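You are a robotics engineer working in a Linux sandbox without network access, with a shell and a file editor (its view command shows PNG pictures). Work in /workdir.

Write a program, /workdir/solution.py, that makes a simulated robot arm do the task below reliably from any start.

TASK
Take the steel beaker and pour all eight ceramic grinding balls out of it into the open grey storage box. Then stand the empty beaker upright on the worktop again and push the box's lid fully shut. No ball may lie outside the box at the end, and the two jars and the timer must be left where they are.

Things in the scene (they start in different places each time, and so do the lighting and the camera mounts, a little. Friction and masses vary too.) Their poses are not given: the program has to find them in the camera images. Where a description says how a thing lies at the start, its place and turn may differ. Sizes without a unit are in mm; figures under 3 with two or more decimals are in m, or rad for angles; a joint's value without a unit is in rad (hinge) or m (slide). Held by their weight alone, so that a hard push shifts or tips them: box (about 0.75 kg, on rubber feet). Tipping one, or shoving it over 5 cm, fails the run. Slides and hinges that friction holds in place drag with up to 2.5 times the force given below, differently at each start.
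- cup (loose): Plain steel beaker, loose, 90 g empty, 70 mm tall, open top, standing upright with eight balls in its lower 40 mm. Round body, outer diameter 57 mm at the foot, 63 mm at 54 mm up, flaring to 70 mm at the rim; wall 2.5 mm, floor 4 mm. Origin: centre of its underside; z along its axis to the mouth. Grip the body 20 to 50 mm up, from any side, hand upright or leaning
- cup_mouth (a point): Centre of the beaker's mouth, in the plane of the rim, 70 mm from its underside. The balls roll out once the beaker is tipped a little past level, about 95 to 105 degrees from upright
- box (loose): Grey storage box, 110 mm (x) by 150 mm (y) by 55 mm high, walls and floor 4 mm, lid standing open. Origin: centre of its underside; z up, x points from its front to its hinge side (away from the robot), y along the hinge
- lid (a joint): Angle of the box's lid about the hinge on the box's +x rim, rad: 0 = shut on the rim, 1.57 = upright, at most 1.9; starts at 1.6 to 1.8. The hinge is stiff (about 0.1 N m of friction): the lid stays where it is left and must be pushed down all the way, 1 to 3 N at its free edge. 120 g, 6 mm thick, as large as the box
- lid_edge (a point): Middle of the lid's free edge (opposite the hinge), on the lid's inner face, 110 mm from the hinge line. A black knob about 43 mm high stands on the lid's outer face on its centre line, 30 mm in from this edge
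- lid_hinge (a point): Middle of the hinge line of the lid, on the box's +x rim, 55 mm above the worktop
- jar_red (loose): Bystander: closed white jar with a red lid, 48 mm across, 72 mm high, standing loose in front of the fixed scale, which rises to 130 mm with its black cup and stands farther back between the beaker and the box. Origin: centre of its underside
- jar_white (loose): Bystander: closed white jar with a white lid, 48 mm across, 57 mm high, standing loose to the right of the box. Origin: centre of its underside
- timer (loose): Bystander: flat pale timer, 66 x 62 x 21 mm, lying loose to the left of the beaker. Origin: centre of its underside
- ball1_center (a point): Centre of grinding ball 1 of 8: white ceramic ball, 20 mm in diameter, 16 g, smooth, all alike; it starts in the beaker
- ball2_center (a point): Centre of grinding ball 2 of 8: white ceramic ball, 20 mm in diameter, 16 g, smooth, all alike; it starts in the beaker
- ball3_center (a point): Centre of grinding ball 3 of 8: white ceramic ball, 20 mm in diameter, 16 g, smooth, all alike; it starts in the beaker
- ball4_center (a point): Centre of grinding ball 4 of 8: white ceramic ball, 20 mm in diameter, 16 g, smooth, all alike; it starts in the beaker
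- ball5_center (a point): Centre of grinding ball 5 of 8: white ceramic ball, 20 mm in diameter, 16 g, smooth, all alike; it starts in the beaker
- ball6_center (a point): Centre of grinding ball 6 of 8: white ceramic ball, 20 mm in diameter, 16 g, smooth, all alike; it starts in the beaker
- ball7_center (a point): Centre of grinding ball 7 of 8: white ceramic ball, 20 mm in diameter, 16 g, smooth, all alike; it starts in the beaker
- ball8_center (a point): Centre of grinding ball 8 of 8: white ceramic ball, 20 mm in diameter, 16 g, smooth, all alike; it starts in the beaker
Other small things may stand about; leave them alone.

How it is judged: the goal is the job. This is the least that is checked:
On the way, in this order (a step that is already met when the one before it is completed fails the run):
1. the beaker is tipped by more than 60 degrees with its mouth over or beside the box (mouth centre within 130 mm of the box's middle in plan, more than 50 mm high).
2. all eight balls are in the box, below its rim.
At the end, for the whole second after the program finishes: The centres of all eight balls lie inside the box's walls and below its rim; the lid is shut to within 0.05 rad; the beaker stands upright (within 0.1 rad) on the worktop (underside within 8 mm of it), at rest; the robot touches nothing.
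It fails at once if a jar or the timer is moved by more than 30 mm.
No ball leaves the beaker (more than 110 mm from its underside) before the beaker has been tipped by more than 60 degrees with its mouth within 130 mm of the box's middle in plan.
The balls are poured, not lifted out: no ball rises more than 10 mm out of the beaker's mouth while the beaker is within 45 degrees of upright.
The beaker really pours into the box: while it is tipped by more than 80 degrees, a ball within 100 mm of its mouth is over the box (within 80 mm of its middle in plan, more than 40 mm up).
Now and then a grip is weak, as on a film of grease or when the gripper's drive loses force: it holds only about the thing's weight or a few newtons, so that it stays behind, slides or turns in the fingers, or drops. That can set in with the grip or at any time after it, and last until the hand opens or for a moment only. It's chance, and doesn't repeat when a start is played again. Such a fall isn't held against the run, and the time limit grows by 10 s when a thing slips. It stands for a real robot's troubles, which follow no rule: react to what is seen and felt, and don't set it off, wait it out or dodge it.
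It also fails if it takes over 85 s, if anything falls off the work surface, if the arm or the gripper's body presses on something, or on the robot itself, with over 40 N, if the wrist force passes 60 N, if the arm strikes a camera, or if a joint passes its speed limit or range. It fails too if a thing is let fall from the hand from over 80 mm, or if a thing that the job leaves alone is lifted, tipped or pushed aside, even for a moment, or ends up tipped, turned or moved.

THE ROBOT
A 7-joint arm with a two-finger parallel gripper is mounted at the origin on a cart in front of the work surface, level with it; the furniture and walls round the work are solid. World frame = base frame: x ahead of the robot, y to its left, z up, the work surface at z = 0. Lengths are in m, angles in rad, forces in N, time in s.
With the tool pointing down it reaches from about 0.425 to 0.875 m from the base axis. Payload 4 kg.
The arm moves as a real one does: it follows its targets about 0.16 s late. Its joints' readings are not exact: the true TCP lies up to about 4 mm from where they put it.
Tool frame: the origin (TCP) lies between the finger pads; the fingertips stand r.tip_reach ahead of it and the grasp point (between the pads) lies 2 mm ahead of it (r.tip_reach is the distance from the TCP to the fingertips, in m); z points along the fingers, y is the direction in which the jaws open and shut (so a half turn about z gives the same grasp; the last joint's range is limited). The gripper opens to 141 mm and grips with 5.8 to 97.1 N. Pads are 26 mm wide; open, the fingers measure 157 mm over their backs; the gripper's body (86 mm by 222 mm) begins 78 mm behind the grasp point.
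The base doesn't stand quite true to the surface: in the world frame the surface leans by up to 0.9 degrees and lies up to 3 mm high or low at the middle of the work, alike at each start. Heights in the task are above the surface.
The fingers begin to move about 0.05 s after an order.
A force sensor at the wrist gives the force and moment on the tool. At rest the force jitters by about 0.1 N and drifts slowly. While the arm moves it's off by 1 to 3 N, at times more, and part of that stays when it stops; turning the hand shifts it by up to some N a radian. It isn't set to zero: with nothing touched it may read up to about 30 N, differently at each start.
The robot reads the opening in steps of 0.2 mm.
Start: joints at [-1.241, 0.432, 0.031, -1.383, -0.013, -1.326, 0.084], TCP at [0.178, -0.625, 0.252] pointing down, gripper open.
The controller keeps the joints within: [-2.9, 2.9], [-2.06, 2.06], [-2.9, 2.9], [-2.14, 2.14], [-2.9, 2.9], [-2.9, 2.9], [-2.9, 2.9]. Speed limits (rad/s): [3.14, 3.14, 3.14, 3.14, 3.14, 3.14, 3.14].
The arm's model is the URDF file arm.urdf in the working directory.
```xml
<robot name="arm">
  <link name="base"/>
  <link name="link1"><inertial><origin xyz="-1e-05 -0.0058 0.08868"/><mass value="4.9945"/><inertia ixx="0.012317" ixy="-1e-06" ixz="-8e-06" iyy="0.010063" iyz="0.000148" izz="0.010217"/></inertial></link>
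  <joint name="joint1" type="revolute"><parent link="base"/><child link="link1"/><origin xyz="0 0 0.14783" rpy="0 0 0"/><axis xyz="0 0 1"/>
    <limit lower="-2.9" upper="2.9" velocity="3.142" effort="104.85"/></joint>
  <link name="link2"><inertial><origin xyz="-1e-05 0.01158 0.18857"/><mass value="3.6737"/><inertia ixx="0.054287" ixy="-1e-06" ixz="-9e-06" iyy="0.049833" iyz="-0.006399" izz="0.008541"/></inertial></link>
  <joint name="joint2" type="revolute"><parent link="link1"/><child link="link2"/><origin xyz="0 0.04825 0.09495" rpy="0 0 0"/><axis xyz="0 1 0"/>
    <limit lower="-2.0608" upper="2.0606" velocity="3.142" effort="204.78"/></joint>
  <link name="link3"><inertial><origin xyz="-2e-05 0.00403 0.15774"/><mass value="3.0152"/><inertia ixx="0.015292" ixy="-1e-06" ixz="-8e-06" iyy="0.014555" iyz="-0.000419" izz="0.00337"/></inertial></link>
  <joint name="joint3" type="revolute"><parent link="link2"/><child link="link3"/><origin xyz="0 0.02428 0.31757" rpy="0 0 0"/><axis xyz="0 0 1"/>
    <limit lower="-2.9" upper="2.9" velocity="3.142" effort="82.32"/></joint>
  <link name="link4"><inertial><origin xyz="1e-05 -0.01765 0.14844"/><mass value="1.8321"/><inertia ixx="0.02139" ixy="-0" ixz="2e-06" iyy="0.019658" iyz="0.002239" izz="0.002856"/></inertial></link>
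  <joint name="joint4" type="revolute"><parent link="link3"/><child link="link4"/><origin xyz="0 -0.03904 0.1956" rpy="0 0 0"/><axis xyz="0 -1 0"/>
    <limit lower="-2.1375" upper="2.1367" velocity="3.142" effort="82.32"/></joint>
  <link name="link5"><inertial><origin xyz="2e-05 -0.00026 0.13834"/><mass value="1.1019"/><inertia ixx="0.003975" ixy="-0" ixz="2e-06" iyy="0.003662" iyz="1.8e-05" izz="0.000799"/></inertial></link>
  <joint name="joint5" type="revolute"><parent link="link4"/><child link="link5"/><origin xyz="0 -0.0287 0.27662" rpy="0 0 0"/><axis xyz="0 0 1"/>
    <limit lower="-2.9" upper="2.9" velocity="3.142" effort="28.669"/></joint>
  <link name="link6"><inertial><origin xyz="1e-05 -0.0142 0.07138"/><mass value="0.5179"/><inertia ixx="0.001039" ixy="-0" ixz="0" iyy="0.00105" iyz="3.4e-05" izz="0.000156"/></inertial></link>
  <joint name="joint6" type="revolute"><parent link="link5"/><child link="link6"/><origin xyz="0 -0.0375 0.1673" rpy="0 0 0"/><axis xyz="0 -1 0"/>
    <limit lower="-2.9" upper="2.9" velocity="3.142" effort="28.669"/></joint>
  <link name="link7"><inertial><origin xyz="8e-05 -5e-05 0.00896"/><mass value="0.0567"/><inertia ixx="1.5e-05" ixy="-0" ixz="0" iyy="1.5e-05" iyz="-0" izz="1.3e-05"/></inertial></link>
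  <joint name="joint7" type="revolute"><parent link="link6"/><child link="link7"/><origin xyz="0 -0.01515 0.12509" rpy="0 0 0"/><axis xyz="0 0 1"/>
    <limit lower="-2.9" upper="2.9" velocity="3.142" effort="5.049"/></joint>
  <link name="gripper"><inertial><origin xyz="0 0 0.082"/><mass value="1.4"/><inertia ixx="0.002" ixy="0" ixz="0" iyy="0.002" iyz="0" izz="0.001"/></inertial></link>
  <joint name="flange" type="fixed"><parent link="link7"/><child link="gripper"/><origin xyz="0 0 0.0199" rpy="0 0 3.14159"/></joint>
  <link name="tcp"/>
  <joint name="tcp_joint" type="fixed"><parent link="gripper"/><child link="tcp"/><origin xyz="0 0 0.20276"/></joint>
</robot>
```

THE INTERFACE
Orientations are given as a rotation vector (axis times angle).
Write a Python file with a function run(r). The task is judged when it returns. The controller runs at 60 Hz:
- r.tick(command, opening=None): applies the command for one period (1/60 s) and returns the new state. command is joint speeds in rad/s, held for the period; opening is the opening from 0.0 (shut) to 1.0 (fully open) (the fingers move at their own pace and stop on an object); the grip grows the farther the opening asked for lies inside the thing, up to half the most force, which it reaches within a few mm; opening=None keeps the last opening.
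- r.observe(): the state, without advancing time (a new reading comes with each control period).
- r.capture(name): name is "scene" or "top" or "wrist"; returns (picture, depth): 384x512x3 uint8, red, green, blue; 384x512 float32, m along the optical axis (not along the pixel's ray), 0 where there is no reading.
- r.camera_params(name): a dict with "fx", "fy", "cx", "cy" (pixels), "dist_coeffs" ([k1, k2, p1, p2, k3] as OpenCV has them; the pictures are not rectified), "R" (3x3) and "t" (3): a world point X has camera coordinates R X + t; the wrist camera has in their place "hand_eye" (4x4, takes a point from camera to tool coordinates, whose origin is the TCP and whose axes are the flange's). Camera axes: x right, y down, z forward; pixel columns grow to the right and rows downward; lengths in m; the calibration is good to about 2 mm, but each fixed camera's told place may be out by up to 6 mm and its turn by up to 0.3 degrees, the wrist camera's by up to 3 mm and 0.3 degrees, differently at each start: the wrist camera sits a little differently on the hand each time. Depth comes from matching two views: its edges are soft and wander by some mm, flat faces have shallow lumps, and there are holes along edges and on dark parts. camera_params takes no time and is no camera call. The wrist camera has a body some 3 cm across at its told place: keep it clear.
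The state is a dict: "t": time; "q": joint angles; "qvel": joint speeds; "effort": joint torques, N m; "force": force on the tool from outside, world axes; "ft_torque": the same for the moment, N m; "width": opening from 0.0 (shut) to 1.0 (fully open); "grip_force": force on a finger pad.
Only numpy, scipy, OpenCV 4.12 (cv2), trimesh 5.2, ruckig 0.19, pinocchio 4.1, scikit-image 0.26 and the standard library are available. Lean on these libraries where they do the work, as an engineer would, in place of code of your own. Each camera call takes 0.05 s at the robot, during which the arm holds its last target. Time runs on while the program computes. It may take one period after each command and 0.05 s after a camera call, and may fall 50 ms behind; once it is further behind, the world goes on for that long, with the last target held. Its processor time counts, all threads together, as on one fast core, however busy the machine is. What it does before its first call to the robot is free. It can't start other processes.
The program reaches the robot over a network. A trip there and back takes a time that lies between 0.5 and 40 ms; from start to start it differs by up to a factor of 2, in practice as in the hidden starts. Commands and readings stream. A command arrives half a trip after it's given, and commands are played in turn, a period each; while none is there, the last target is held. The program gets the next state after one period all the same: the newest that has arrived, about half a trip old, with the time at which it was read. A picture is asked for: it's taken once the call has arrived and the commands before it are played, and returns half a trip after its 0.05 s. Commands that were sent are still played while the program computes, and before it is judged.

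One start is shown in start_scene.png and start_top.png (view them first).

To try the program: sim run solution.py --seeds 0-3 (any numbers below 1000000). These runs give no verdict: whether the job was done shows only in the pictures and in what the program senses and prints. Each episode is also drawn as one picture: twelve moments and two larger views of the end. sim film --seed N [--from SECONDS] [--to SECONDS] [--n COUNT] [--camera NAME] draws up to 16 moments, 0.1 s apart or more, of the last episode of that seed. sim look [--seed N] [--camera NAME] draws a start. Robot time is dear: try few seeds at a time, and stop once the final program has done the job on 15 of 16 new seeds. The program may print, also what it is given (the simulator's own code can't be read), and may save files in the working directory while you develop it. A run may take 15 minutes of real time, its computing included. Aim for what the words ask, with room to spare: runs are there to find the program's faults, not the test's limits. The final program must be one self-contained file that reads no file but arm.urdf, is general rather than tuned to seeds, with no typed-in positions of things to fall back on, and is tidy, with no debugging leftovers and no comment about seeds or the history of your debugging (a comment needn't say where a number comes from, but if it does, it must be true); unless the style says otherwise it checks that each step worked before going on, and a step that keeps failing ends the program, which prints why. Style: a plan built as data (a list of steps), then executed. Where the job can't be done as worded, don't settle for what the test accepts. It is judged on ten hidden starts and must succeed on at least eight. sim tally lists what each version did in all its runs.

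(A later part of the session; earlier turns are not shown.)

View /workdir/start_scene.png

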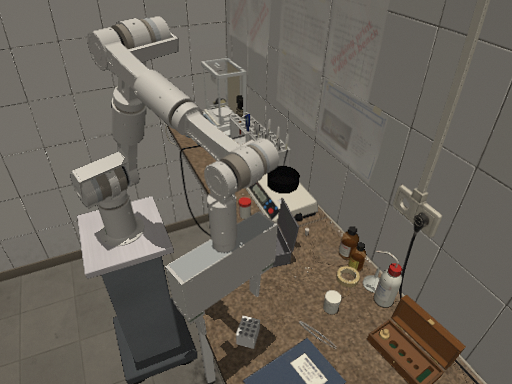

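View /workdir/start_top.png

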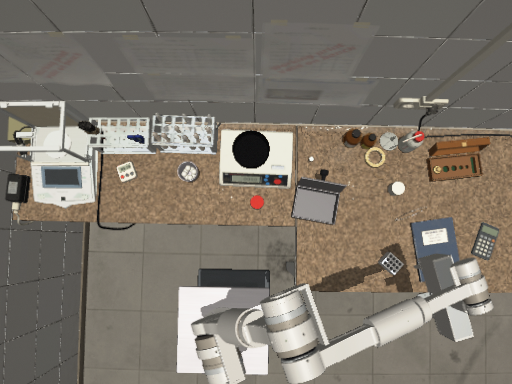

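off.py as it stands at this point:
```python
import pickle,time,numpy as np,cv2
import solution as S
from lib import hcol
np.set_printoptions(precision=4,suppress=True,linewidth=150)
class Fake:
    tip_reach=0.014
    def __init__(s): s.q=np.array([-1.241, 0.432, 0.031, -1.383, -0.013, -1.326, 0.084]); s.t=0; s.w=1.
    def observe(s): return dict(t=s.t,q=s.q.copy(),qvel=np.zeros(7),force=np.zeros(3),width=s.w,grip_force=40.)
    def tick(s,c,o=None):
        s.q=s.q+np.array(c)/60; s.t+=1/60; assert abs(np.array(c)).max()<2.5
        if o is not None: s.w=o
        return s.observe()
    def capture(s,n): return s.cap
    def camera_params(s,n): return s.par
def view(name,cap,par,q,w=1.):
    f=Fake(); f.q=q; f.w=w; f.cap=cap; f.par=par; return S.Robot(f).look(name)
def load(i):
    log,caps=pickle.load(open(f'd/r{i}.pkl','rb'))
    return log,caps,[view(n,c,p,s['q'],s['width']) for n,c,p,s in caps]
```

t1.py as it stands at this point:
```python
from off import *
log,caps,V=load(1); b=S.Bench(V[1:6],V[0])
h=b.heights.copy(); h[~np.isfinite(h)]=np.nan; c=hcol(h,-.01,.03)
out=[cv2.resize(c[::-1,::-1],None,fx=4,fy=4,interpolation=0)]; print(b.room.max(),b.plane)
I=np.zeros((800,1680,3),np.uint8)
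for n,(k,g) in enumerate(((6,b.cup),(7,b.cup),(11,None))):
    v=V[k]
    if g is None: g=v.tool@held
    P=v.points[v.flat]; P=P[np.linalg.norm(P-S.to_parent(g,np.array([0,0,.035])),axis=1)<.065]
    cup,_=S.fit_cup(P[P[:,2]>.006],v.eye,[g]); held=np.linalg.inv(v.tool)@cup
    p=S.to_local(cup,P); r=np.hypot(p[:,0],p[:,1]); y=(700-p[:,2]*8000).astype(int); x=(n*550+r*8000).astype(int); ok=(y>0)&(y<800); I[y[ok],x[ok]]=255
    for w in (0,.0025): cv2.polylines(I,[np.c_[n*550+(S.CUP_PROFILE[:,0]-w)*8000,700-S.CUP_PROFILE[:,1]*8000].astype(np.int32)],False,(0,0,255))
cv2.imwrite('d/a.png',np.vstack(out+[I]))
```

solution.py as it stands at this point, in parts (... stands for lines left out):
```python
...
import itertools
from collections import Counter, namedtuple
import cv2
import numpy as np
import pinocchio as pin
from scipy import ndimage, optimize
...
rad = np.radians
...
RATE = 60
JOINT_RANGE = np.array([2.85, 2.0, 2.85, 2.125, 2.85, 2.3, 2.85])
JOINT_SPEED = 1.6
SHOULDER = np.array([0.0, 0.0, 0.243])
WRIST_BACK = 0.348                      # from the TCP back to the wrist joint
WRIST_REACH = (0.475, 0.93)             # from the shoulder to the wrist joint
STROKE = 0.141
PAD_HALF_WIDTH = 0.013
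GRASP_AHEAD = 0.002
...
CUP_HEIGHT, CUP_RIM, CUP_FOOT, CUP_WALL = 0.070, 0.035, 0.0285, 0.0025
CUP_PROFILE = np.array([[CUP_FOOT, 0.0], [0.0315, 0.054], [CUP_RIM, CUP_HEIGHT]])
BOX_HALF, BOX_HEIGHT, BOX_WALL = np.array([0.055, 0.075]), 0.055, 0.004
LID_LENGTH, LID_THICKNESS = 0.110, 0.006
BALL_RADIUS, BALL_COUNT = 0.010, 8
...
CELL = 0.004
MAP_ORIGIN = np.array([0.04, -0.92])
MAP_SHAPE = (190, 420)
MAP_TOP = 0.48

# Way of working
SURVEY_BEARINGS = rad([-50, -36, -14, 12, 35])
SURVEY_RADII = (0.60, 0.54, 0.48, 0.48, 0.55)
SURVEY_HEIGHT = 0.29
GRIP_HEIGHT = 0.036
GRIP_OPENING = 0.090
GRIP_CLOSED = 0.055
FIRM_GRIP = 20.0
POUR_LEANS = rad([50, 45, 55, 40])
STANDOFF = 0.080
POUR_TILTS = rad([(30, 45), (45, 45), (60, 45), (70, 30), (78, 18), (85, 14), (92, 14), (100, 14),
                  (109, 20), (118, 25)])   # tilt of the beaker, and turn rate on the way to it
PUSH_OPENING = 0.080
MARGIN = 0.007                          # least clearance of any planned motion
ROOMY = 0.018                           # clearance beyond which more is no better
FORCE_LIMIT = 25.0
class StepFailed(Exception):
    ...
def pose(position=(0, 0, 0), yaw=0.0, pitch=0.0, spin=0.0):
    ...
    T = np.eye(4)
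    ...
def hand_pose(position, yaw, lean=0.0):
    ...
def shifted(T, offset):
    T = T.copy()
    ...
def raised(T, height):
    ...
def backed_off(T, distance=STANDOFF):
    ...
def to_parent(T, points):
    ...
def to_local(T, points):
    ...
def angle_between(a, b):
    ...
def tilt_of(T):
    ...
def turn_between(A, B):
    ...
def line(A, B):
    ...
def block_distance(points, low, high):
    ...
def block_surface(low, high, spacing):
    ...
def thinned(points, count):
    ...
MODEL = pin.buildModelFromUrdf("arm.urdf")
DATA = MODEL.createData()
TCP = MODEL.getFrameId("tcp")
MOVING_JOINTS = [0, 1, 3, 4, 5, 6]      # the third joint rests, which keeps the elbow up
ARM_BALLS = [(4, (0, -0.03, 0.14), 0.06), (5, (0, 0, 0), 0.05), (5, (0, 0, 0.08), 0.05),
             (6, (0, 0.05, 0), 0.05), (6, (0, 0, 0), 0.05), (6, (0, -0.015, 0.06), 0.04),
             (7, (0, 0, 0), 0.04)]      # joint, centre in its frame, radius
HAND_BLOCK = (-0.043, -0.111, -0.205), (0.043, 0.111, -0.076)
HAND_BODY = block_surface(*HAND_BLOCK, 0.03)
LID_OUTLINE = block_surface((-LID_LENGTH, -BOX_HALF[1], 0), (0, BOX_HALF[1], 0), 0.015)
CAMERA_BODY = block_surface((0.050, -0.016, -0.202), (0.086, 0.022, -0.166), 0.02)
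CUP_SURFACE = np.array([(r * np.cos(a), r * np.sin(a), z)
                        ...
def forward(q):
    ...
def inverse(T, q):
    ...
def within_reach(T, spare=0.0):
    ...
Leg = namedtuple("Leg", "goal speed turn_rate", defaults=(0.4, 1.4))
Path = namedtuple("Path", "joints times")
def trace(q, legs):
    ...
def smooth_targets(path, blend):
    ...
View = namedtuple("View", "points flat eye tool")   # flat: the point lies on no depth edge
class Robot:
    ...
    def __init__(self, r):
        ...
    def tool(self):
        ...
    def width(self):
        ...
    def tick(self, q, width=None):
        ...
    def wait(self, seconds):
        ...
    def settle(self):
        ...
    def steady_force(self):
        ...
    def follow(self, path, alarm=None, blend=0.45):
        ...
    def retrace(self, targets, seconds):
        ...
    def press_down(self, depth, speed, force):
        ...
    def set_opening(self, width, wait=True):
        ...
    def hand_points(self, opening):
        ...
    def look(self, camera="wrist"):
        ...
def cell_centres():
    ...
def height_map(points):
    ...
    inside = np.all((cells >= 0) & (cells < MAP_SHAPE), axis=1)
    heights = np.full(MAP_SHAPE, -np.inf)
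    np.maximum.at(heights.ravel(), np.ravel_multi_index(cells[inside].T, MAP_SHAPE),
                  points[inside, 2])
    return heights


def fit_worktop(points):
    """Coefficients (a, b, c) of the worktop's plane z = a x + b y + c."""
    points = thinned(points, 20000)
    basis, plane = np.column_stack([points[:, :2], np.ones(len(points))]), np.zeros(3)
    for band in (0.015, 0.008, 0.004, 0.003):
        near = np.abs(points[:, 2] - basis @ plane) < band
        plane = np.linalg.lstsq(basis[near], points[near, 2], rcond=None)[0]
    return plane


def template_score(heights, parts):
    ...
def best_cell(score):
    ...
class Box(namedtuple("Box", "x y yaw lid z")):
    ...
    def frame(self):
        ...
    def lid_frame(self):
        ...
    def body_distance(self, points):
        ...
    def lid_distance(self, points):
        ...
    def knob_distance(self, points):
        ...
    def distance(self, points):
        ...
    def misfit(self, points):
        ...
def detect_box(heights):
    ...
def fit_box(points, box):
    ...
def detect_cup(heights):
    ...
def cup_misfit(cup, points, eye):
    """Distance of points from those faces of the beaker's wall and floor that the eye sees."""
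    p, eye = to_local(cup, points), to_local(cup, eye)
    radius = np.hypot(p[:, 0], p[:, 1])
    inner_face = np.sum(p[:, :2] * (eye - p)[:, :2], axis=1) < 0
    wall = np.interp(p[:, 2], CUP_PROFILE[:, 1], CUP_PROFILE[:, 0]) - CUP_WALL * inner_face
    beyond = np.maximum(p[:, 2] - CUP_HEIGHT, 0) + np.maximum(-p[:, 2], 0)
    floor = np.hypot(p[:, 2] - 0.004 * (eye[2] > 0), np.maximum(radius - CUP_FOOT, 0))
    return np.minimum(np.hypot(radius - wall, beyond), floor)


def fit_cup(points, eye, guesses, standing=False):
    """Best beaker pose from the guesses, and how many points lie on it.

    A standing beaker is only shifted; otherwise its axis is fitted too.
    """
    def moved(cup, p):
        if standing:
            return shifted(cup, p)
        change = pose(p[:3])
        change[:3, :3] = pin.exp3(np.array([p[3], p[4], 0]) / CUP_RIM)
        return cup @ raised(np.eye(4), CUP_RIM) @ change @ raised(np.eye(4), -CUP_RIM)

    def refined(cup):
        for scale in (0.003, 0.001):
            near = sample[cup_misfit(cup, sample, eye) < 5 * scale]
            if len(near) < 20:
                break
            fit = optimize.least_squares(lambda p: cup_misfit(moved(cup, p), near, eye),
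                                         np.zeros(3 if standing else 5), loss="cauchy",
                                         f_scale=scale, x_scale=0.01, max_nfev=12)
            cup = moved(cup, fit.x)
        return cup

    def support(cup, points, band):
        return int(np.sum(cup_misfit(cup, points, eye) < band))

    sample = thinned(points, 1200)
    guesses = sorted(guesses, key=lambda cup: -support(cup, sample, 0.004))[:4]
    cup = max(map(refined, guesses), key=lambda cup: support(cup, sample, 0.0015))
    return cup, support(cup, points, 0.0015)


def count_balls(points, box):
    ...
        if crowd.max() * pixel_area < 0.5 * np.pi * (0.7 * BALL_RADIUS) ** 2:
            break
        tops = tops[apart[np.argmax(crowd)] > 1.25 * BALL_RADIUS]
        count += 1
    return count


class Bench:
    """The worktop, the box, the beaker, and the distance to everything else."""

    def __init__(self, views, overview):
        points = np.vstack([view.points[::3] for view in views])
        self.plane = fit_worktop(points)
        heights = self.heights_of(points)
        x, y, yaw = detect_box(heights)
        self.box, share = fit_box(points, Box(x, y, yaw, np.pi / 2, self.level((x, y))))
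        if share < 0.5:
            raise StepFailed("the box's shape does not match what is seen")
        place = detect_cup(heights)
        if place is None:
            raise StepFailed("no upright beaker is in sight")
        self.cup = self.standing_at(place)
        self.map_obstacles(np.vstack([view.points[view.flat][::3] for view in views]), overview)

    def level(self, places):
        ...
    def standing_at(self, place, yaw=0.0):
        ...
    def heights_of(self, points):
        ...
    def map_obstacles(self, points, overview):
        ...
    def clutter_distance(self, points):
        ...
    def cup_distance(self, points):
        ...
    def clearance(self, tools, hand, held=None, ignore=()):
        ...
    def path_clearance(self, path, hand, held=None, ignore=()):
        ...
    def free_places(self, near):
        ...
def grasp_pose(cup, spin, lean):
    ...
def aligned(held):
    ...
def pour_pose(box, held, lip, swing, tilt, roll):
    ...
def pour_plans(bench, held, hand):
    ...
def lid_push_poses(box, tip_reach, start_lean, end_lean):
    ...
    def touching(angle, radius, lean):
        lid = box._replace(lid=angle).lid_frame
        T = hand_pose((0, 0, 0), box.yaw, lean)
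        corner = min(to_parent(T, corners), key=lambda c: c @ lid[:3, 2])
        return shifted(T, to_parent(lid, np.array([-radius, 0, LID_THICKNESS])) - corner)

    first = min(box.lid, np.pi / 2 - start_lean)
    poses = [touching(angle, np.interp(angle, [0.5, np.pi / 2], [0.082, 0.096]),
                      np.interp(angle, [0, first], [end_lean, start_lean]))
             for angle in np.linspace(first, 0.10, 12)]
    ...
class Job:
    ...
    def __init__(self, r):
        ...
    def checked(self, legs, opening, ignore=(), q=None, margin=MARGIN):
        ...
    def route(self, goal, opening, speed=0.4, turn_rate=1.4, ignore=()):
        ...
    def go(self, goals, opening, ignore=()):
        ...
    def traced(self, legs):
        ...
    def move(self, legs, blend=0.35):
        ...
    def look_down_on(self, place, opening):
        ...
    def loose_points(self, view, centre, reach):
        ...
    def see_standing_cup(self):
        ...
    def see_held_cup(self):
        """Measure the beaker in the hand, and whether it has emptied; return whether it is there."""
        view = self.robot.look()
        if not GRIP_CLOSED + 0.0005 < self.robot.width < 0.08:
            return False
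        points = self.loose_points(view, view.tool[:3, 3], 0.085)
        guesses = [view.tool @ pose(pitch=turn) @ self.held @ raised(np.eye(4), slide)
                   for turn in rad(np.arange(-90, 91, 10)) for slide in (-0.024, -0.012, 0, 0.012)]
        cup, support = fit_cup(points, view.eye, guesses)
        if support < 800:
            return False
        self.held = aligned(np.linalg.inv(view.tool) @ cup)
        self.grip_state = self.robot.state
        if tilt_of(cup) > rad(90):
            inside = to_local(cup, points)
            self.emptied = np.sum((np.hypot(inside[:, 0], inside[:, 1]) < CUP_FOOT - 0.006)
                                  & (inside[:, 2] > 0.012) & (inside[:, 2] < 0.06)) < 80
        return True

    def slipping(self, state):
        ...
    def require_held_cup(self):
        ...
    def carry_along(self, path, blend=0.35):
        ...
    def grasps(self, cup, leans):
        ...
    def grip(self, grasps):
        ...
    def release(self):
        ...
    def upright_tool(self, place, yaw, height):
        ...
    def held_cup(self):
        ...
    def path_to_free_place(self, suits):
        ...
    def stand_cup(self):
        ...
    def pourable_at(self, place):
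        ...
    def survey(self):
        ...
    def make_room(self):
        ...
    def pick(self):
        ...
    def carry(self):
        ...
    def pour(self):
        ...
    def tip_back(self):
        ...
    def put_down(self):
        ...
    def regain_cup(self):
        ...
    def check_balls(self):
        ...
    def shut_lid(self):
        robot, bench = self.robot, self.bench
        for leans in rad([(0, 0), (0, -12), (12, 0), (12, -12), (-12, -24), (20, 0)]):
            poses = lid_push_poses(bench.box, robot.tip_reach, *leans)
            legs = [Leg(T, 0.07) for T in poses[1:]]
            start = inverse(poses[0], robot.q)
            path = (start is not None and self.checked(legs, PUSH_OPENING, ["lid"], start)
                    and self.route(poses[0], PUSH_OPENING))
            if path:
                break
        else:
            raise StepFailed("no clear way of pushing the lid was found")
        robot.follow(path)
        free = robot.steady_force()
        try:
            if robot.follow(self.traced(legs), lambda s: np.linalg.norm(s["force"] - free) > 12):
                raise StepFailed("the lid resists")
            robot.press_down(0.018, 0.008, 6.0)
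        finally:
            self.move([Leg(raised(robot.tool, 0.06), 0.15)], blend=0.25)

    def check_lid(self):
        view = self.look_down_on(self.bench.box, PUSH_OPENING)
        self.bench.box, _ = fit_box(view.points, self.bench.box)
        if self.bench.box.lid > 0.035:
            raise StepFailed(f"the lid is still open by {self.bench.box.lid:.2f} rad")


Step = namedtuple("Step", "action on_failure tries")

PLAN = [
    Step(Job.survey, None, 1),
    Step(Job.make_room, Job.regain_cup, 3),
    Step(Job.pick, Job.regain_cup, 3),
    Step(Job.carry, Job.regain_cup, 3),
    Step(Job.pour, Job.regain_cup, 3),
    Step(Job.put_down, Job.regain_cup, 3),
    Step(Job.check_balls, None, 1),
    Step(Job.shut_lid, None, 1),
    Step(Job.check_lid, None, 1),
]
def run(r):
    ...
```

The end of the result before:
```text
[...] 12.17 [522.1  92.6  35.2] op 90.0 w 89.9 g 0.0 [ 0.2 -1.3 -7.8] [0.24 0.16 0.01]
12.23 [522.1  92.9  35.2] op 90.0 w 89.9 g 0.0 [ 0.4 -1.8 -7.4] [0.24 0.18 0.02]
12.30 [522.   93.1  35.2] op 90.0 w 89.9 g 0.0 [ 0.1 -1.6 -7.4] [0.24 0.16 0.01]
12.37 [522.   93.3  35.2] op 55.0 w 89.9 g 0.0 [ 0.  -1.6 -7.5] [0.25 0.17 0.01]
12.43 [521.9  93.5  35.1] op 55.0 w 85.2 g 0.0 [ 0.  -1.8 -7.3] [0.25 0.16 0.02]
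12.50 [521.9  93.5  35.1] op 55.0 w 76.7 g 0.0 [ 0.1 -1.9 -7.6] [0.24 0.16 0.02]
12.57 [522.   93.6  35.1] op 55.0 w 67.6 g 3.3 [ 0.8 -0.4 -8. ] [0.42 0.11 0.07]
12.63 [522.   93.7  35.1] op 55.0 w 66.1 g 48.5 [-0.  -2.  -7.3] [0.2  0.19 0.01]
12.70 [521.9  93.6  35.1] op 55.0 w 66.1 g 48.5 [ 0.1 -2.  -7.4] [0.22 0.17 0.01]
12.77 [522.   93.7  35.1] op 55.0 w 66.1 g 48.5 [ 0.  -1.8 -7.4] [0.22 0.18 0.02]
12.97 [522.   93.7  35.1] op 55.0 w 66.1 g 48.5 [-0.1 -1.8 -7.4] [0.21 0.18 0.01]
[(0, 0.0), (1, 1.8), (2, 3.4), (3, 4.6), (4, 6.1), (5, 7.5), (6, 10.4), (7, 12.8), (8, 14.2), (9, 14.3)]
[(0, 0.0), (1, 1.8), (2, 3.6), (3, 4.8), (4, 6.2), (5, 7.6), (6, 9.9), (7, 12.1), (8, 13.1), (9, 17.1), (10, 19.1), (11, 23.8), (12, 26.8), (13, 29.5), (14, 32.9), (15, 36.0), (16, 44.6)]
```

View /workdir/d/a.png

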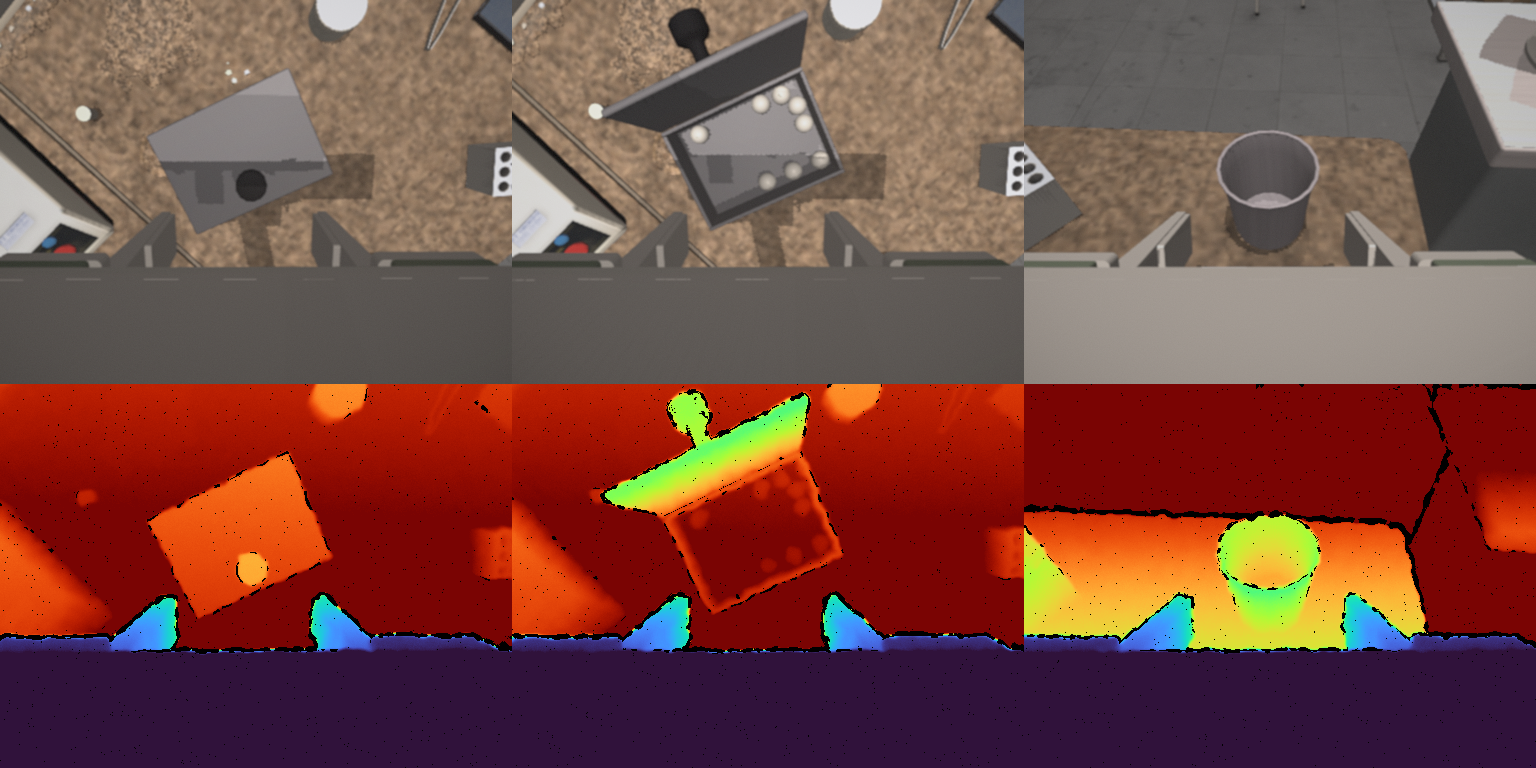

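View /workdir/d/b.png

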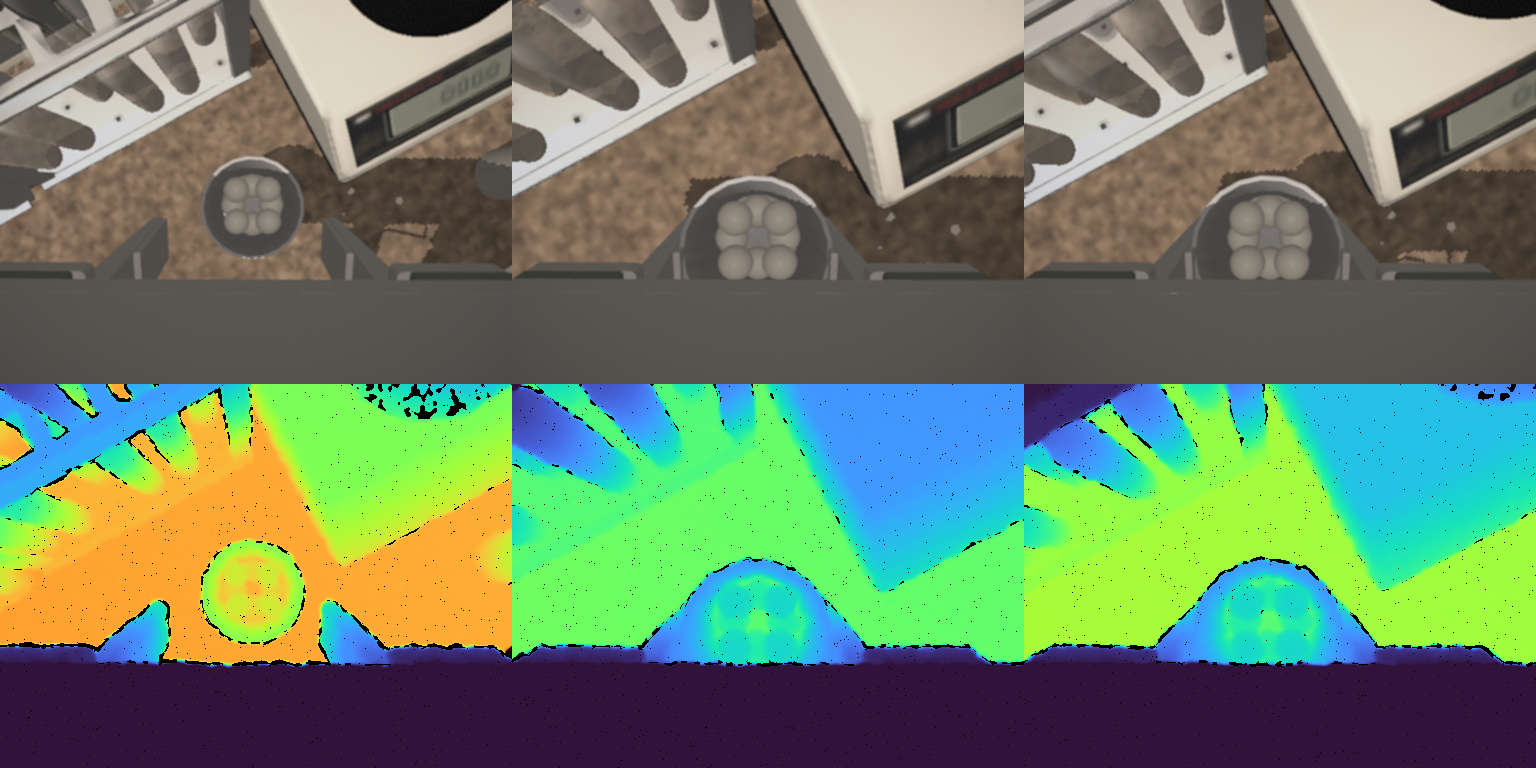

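```bash
cd /workdir; export OPENBLAS_NUM_THREADS=1; cat > ed.py <<'E'
s=open('solution.py').read()
def rep(a,b):
    global s
    assert s.count(a)==1,(s.count(a),a); s=s.replace(a,b)
def between(a,b,new):
    global s
    i=s.index(a); j=s.index(b,i) if b else len(s); s=s[:i]+new+s[j:]
def save(): open('solution.py','w').write(s)
E
python - <<'E'
from ed import *
rep("GRIP_HEIGHT = 0.036","GRIP_HEIGHT = 0.033")
rep("the beaker's wall and floor that","the beaker's wall that")
rep('''    floor = np.hypot(p[:, 2] - 0.004 * (eye[2] > 0), np.maximum(radius - CUP_FOOT, 0))
    return np.minimum(np.hypot(radius - wall, beyond), floor)
''','''    return np.hypot(radius - wall, beyond)
''')
rep('''    """Best beaker pose from the guesses, and how many points lie on it.
''','''    """Best beaker pose from the guesses, the first favoured, and how many points lie on it.
''')
rep('''    guesses = sorted(guesses, key=lambda cup: -support(cup, sample, 0.004))[:4]
    cup = max(map(refined, guesses), key=lambda cup: support(cup, sample, 0.0015))
''','''    cup = refined(guesses[0])
    best = 1.1 * support(cup, sample, 0.0015)
    for other in map(refined, sorted(guesses[1:], key=lambda g: -support(g, sample, 0.004))[:3]):
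        if support(other, sample, 0.0015) > best:
            cup, best = other, support(other, sample, 0.0015)
''')
rep('''        cup, support = fit_cup(points, view.eye, guesses)
        if support < 800:''','''        cup, support = fit_cup(points, view.eye, [view.tool @ self.held] + guesses)
        if support < 800:''')
rep('''class Bench:''','''def lid_slope(points, box):
    """Angle against the worktop of a lid that lies about flat on the box; None if it does not."""
    local = to_local(box.frame, points)
    over = np.all(np.abs(local[:, :2]) < BOX_HALF - 0.01, axis=1) & (np.abs(local[:, 1]) > 0.025)
    lid = local[over] - [0, 0, BOX_HEIGHT + LID_THICKNESS]
    if len(lid) < 200 or np.mean(np.abs(lid[:, 2]) < 0.012) < 0.9:
        return None
    around = local[np.linalg.norm(local[:, :2], axis=1) < 0.2]
    return fit_plane(around)[0] - fit_plane(lid)[0]


class Bench:''')
rep('''def fit_worktop(points):
    """Coefficients (a, b, c) of the worktop's plane z = a x + b y + c."""''','''def fit_plane(points):
    """Coefficients (a, b, c) of the plane z = a x + b y + c through the points near z = 0."""''')
rep("fit_worktop(points)","fit_plane(points)")
rep("np.linspace(first, 0.10, 12)","np.linspace(first, min(first, 0.14), 12)")
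rep("press_down(0.018, 0.008, 6.0)","press_down(0.024, 0.010, 6.0)")
between("    def check_lid(self):","Step = named",'''    def check_lid(self):
        view = self.look_down_on(self.bench.box, PUSH_OPENING)
        slope = lid_slope(view.points, self.bench.box)
        if slope is None or slope > 0.03:
            self.bench.box, _ = fit_box(view.points, self.bench.box)
            raise StepFailed("the lid is still open")
        self.bench.box = self.bench.box._replace(lid=0.0)


''')
save()
E
cat > t1.py <<'E'
from off import *
for i in (3,4):
    log,caps,V=load(i); b=S.Bench(V[1:6],V[0]); print(S.lid_slope(V[-1].points,b.box),S.lid_slope(V[-2].points,b.box))
for i,ks in ((2,(7,8,9)),(4,(7,8,9,10,11,12,13))):
    log,caps,V=load(i); j=S.Job(Fake()); j.bench=S.Bench(V[1:6],V[0]); j.held=S.aligned(np.linalg.inv(V[7].tool)@j.bench.cup)
    for k in ks:
        j.robot.look=lambda:V[k]; j.robot.state=caps[k][3]; t=time.time(); print(j.see_held_cup(),S.to_parent(j.held,np.array([0,0,.036]))*1000,np.degrees(np.arctan2(j.held[0,2],-j.held[2,2])),j.emptied,time.time()-t)
E
python t1.py; cat solution.py harness.py > dev.py; sed -i 's/^_wrap(.fit_cup.*//' dev.py;  sim run dev.py --seeds 2,5,6,7,11,23
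```

```text
0.0009772618591857279 None
0.002146946360501065 None
True [  8.357   -1.9367 -12.4948] -7.9699316297604685 False 0.11420822143554688
True [  8.7803  -3.0658 -10.6025] -7.499531886382228 False 0.09889435768127441
True [  9.1782  -2.8956 -10.0014] -8.352468882162915 False 0.10303521156311035
True [4.8779 1.3808 0.1501] 50.400632422198335 False 0.09875369071960449
True [4.9549 1.3953 0.034 ] 50.40094158257486 False 0.08797049522399902
True [ 5.2913  1.5862 -0.0684] 50.20734136539142 False 0.09372854232788086
True [5.1028 1.6262 0.2074] 50.14966562682849 False 0.11425065994262695
True [ 7.7274  1.632  -0.0918] 45.760259117062745 True 0.12852954864501953
True [7.0257 1.5783 0.2194] 45.6663654940218 True 0.11832404136657715
True [7.083  1.5641 0.1621] 45.61137433817037 True 0.12291932106018066
seed 2: ran (20.28 s, 1.09 s of it while the program computed)
  peaks (forces smoothed over 0.04 s; joint_speed as a share of its limit): {'wrist_N': 51.17, 'joint_speed': 0.49}
  printed:
           fit_box ([0.3753, -0.4555, -0.3501, 1.7304, -0.0011], 0.9)
      7.7 s  survey: done
           held True 12.8 [  3.7   1.5 -19. ] 23.6 65.9 48.5 False
           held True 14.3 [  2.1   0.7 -25.1] 36.8 65.9 48.5 False
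     14.3 s  make_room: the beaker slipped by 7 mm and 13 degrees
           held True 14.4 [ -6.4   0.3 -16.7] 34.8 65.9 48.5 False
           held True 16.7 [ -0.6  -0.4 -26. ] 41.6 65.9 48.6 False
    kdir/dev.py", line 1005, in put_down
        self.stand_cup()
        ~~~~~~~~~~~~~~^^
      File "/workdir/dev.py", line 935, in stand_cup
        self.move([Leg(self.upright_tool(cup[:3, 3], yaw, 0.010), 0.05, 0.6)], blend=0.25)
        ~~~~~~~~~^^^^^^^^^^^^^^^^^^^^^^^^^^^^^^^^^^^^^^^^^^^^^^^^^^^^^^^^^^^^^^^^^^^^^^^^^
      File "/workdir/dev.py", line 785, in move
        self.robot.follow(self.traced(legs), blend=blend)
        ~~~~~~~~~~~~~~~~~^^^^^^^^^^^^^^^^^^^^^^^^^^^^^^^^
      File "/workdir/dev.py", line 273, in follow
        raise StepFailed("the hand ran into something")
    program.StepFailed: the hand ran into something
    
    log 5
seed 5: ran (45.2 s, 1.57 s of it while the program computed)
  peaks (forces smoothed over 0.04 s; joint_speed as a share of its limit): {'wrist_N': 11.27, 'joint_speed': 0.54}
  printed:
           fit_box ([0.4881, -0.3974, -0.2428, 1.6265, -0.0021], 0.86)
      7.7 s  survey: done
      7.7 s  make_room: done
           held True 12.0 [ 8.8  2.6 -3. ] 50.5 59.8 48.2 False
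           held True 13.1 [ 8.8  2.4 -2.8] 50.4 59.8 48.3 False
     13.1 s  pick: done
           held True 17.1 [ 9.   2.6 -3.1] 50.6 59.8 48.3 False
     17.1 s  carry: done
           held True 18.9 [ 8.9  2.4 -2.7] 50.2 59.8 48.3 False
           held True 23.5 [10.   2.4 -3.2] 49.5 59.6 48.4 True
     23.5 s  pour: done
           held True 26.4 [ 9.8  2.1 -3.2] 49.6 59.6 48.4 True
           held True 28.9 [ 9.8  2.2 -3.2] 49.7 59.6 48.4 True
     32.4 s  put_down: done
           fit_box ([0.4907, -0.3983, -0.2494, 1.6245, -0.0021], 0.85)
           count_balls 8
     35.6 s  check_balls: done
     42.5 s  shut_lid: done
     43.8 s  check_lid: done
    log 7
seed 6: ran (46.75 s, 1.68 s of it while the program computed)
  peaks (forces smoothed over 0.04 s; joint_speed as a share of its limit): {'wrist_N': 13.0, 'joint_speed': 0.53}
  printed:
           fit_box ([0.4199, -0.3855, -0.1934, 1.7986, 0.0029], 0.93)
      7.6 s  survey: done
      7.6 s  make_room: done
           held True 12.1 [ 5.4  2.9 -1.9] 50.7 60.0 48.4 False
           held True 13.1 [ 5.   3.  -1.7] 50.8 60.0 48.5 False
     13.1 s  pick: done
           held True 16.3 [ 5.3  2.6 -1.8] 50.7 60.0 48.5 False
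     16.3 s  carry: done
           held True 18.3 [ 5.2  2.7 -1.6] 50.5 60.0 48.5 False
           held True 23.3 [ 6.6  2.8 -1.9] 47.8 60.0 48.5 True
     23.3 s  pour: done
           held True 26.7 [ 6.3  2.5 -1.8] 48.2 60.0 48.5 True
           held True 29.4 [ 6.2  2.4 -1.7] 48.0 60.0 48.5 True
     33.0 s  put_down: done
           fit_box ([0.42, -0.3869, -0.1992, 1.8019, 0.0029], 0.9)
           count_balls 8
     36.1 s  check_balls: done
     44.0 s  shut_lid: done
     45.4 s  check_lid: done
    log 8
seed 7: ran (44.45 s, 1.48 s of it while the program computed)
  peaks (forces smoothed over 0.04 s; joint_speed as a share of its limit): {'wrist_N': 11.39, 'joint_speed': 0.54}
  printed:
           fit_box ([0.4678, -0.3808, -0.2735, 1.6752, 0.0005], 0.89)
      7.7 s  survey: done
      7.7 s  make_room: done
           held True 12.2 [ 6.1  0.4 -1.9] 50.8 60.9 48.4 False
           held True 13.2 [ 6.3  0.5 -2. ] 51.0 60.9 48.5 False
     13.2 s  pick: done
           held True 16.8 [ 5.9  0.2 -1.6] 50.8 60.9 48.4 False
     16.8 s  carry: done
           held True 18.6 [ 6.2  0.6 -1.6] 50.5 60.9 48.4 False
           held True 23.1 [ 7.9  0.7 -2. ] 48.2 60.9 48.4 True
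     23.1 s  pour: done
           held True 26.0 [ 7.2  0.6 -1.5] 48.2 60.9 48.4 True
           held True 28.7 [ 7.7  0.6 -2. ] 48.3 60.9 48.4 True
     31.4 s  put_down: done
           fit_box ([0.4684, -0.3817, -0.2762, 1.6681, 0.0005], 0.87)
           count_balls 8
     34.5 s  check_balls: done
     41.8 s  shut_lid: done
     43.1 s  check_lid: done
    log 6
seed 11: ran (47.18 s, 1.8 s of it while the program computed)
  peaks (forces smoothed over 0.04 s; joint_speed as a share of its limit): {'wrist_N': 14.9, 'joint_speed': 0.54}
  printed:
           fit_box ([0.322, -0.4055, -0.3901, 1.6142, 0.0006], 0.72)
      7.9 s  survey: done
      7.9 s  make_room: done
           held True 12.3 [ 6.2  2.5 -1.2] 50.7 59.8 48.1 False
           held True 13.4 [ 5.9  2.5 -1. ] 50.8 59.8 48.2 False
     13.4 s  pick: done
           held True 17.6 [ 6.   2.7 -0.8] 50.3 59.8 48.2 False
     17.6 s  carry: done
           held True 19.6 [ 6.2  2.5 -1. ] 50.5 59.8 48.2 False
           held True 24.1 [ 6.8  2.6 -1.2] 48.7 59.6 48.4 True
     24.1 s  pour: done
           held True 27.0 [ 6.6  2.5 -1.1] 48.7 59.6 48.4 True
           held True 30.2 [ 6.7  2.6 -1.4] 49.0 59.6 48.4 True
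     33.5 s  put_down: done
           fit_box ([0.3191, -0.4088, -0.3912, 1.6424, 0.0006], 0.83)
           count_balls 8
     36.9 s  check_balls: done
     44.6 s  shut_lid: done
     45.8 s  check_lid: done
    log 9
seed 23: ran (47.06 s, 1.97 s of it while the program computed)
  peaks (forces smoothed over 0.04 s; joint_speed as a share of its limit): {'wrist_N': 14.17, 'joint_speed': 0.51}
  printed:
           fit_box ([0.4023, -0.3033, -0.3271, 1.7389, 0.0035], 0.88)
      7.9 s  survey: done
      7.9 s  make_room: done
           held True 12.5 [ 5.5  2.1 -0.9] 50.9 60.9 48.4 False
           held True 13.5 [ 5.2  2.1 -0.9] 51.2 60.9 48.5 False
     13.5 s  pick: done
           held True 17.3 [ 5.2  2.2 -0.8] 51.1 60.9 48.4 False
     17.3 s  carry: done
           held True 19.3 [ 5.6  2.  -0.9] 50.9 60.9 48.4 False
           held True 24.2 [ 7.1  1.9 -0.7] 46.8 60.7 48.3 True
     24.2 s  pour: done
           held True 26.9 [ 7.1  1.8 -0.8] 46.9 60.7 48.4 True
           held True 29.7 [ 7.1  1.8 -0.8] 46.8 60.7 48.4 True
     33.4 s  put_down: done
           fit_box ([0.4017, -0.3057, -0.3465, 1.7405, 0.0035], 0.88)
           count_balls 8
     36.8 s  check_balls: done
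     44.3 s  shut_lid: done
     45.7 s  check_lid: done
    log 10
seed 2 drawn, picture: /workdir/pics/film_17_2.png
seed 5 drawn, picture: /workdir/pics/film_17_5.png
seed 6 drawn, picture: /workdir/pics/film_17_6.png
seed 7 drawn, picture: /workdir/pics/film_17_7.png
seed 11 drawn, picture: /workdir/pics/film_17_11.png
seed 23 drawn, picture: /workdir/pics/film_17_23.png
6 run
```

```bash
cd /workdir; export OPENBLAS_NUM_THREADS=1; cat > t1.py <<'E'
from off import *
log,caps,V=load(5); j=S.Job(Fake()); j.bench=b=S.Bench(V[1:6],V[0]); j.robot.q=caps[5][3]['q']
hand=j.robot.hand_points(.09)
for le in (25,30,35,40,45,50,55):
    print(le,end=': ')
    for sp in range(-72,-20,4):
        T=S.grasp_pose(b.cup,np.radians(sp),np.radians(le))
        print(sp,int(S.within_reach(T)),int(S.within_reach(S.backed_off(T))),int(1000*b.clearance([T,S.backed_off(T),S.raised(T,.06)],hand,ignore=['cup']).min()),end=' | ')
    print()
I=np.zeros((1300,1680,3),np.uint8)
j.robot.look=lambda:V[6]; j.see_standing_cup(); held=np.linalg.inv(V[7].tool)@b.cup
for n,k in enumerate((7,8,10)):
    v=V[k]; cup=v.tool@held
    P=j.loose_points(v,v.tool[:3,3],.085)
    p=S.to_local(cup,P); r=np.hypot(p[:,0],p[:,1]); y=(700-p[:,2]*8000).astype(int); x=(n*550+r*8000).astype(int); ok=(y>0)&(y<800)&(x<1680); I[y[ok],x[ok]]=255
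    for w in (0,.0025): cv2.polylines(I,[np.c_[n*550+(S.CUP_PROFILE[:,0]-w)*8000,700-S.CUP_PROFILE[:,1]*8000].astype(np.int32)],False,(0,0,255))
    I[(1050-p[:,0]*4000).astype(int).clip(0,1299),(n*550+270+p[:,1]*4000).astype(int).clip(0,1679)]=hcol(p[:,2:3],0,.08)[:,0]
cv2.imwrite('d/a.png',I)
E
python t1.py
```

View /workdir/d/a.png

```text
25: -72 1 1 0 | -68 1 1 1 | -64 1 1 1 | -60 1 1 4 | -56 1 1 1 | -52 1 1 8 | -48 1 1 9 | -44 0 1 15 | -40 0 0 20 | -36 0 0 18 | -32 0 0 17 | -28 0 0 16 | -24 0 0 16 | 
30: -72 1 1 0 | -68 1 1 1 | -64 1 1 4 | -60 1 1 1 | -56 1 1 8 | -52 1 1 10 | -48 0 1 15 | -44 0 0 21 | -40 0 0 20 | -36 0 0 18 | -32 0 0 17 | -28 0 0 16 | -24 0 0 16 | 
35: -72 1 1 0 | -68 1 1 0 | -64 1 1 1 | -60 1 1 7 | -56 1 1 9 | -52 1 1 14 | -48 0 1 17 | -44 0 0 21 | -40 0 0 20 | -36 0 0 18 | -32 0 0 16 | -28 0 0 16 | -24 0 0 16 | 
40: -72 1 1 0 | -68 1 1 1 | -64 1 1 4 | -60 1 1 7 | -56 1 1 10 | -52 1 1 14 | -48 0 0 17 | -44 0 0 21 | -40 0 0 20 | -36 0 0 18 | -32 0 0 16 | -28 0 0 16 | -24 0 0 16 | 
45: -72 1 1 0 | -68 1 1 1 | -64 1 1 5 | -60 1 1 8 | -56 1 1 11 | -52 0 1 14 | -48 0 0 18 | -44 0 0 21 | -40 0 0 20 | -36 0 0 18 | -32 0 0 16 | -28 0 0 16 | -24 0 0 16 | 
50: -72 1 1 0 | -68 1 1 2 | -64 1 1 5 | -60 1 1 8 | -56 1 1 12 | -52 0 1 15 | -48 0 0 18 | -44 0 0 21 | -40 0 0 20 | -36 0 0 18 | -32 0 0 16 | -28 0 0 16 | -24 0 0 16 | 
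55: -72 1 1 1 | -68 1 1 3 | -64 1 1 6 | -60 1 1 9 | -56 1 1 12 | -52 0 1 15 | -48 0 0 18 | -44 0 0 22 | -40 0 0 20 | -36 0 0 18 | -32 0 0 17 | -28 0 0 16 | -24 0 0 16 |
```

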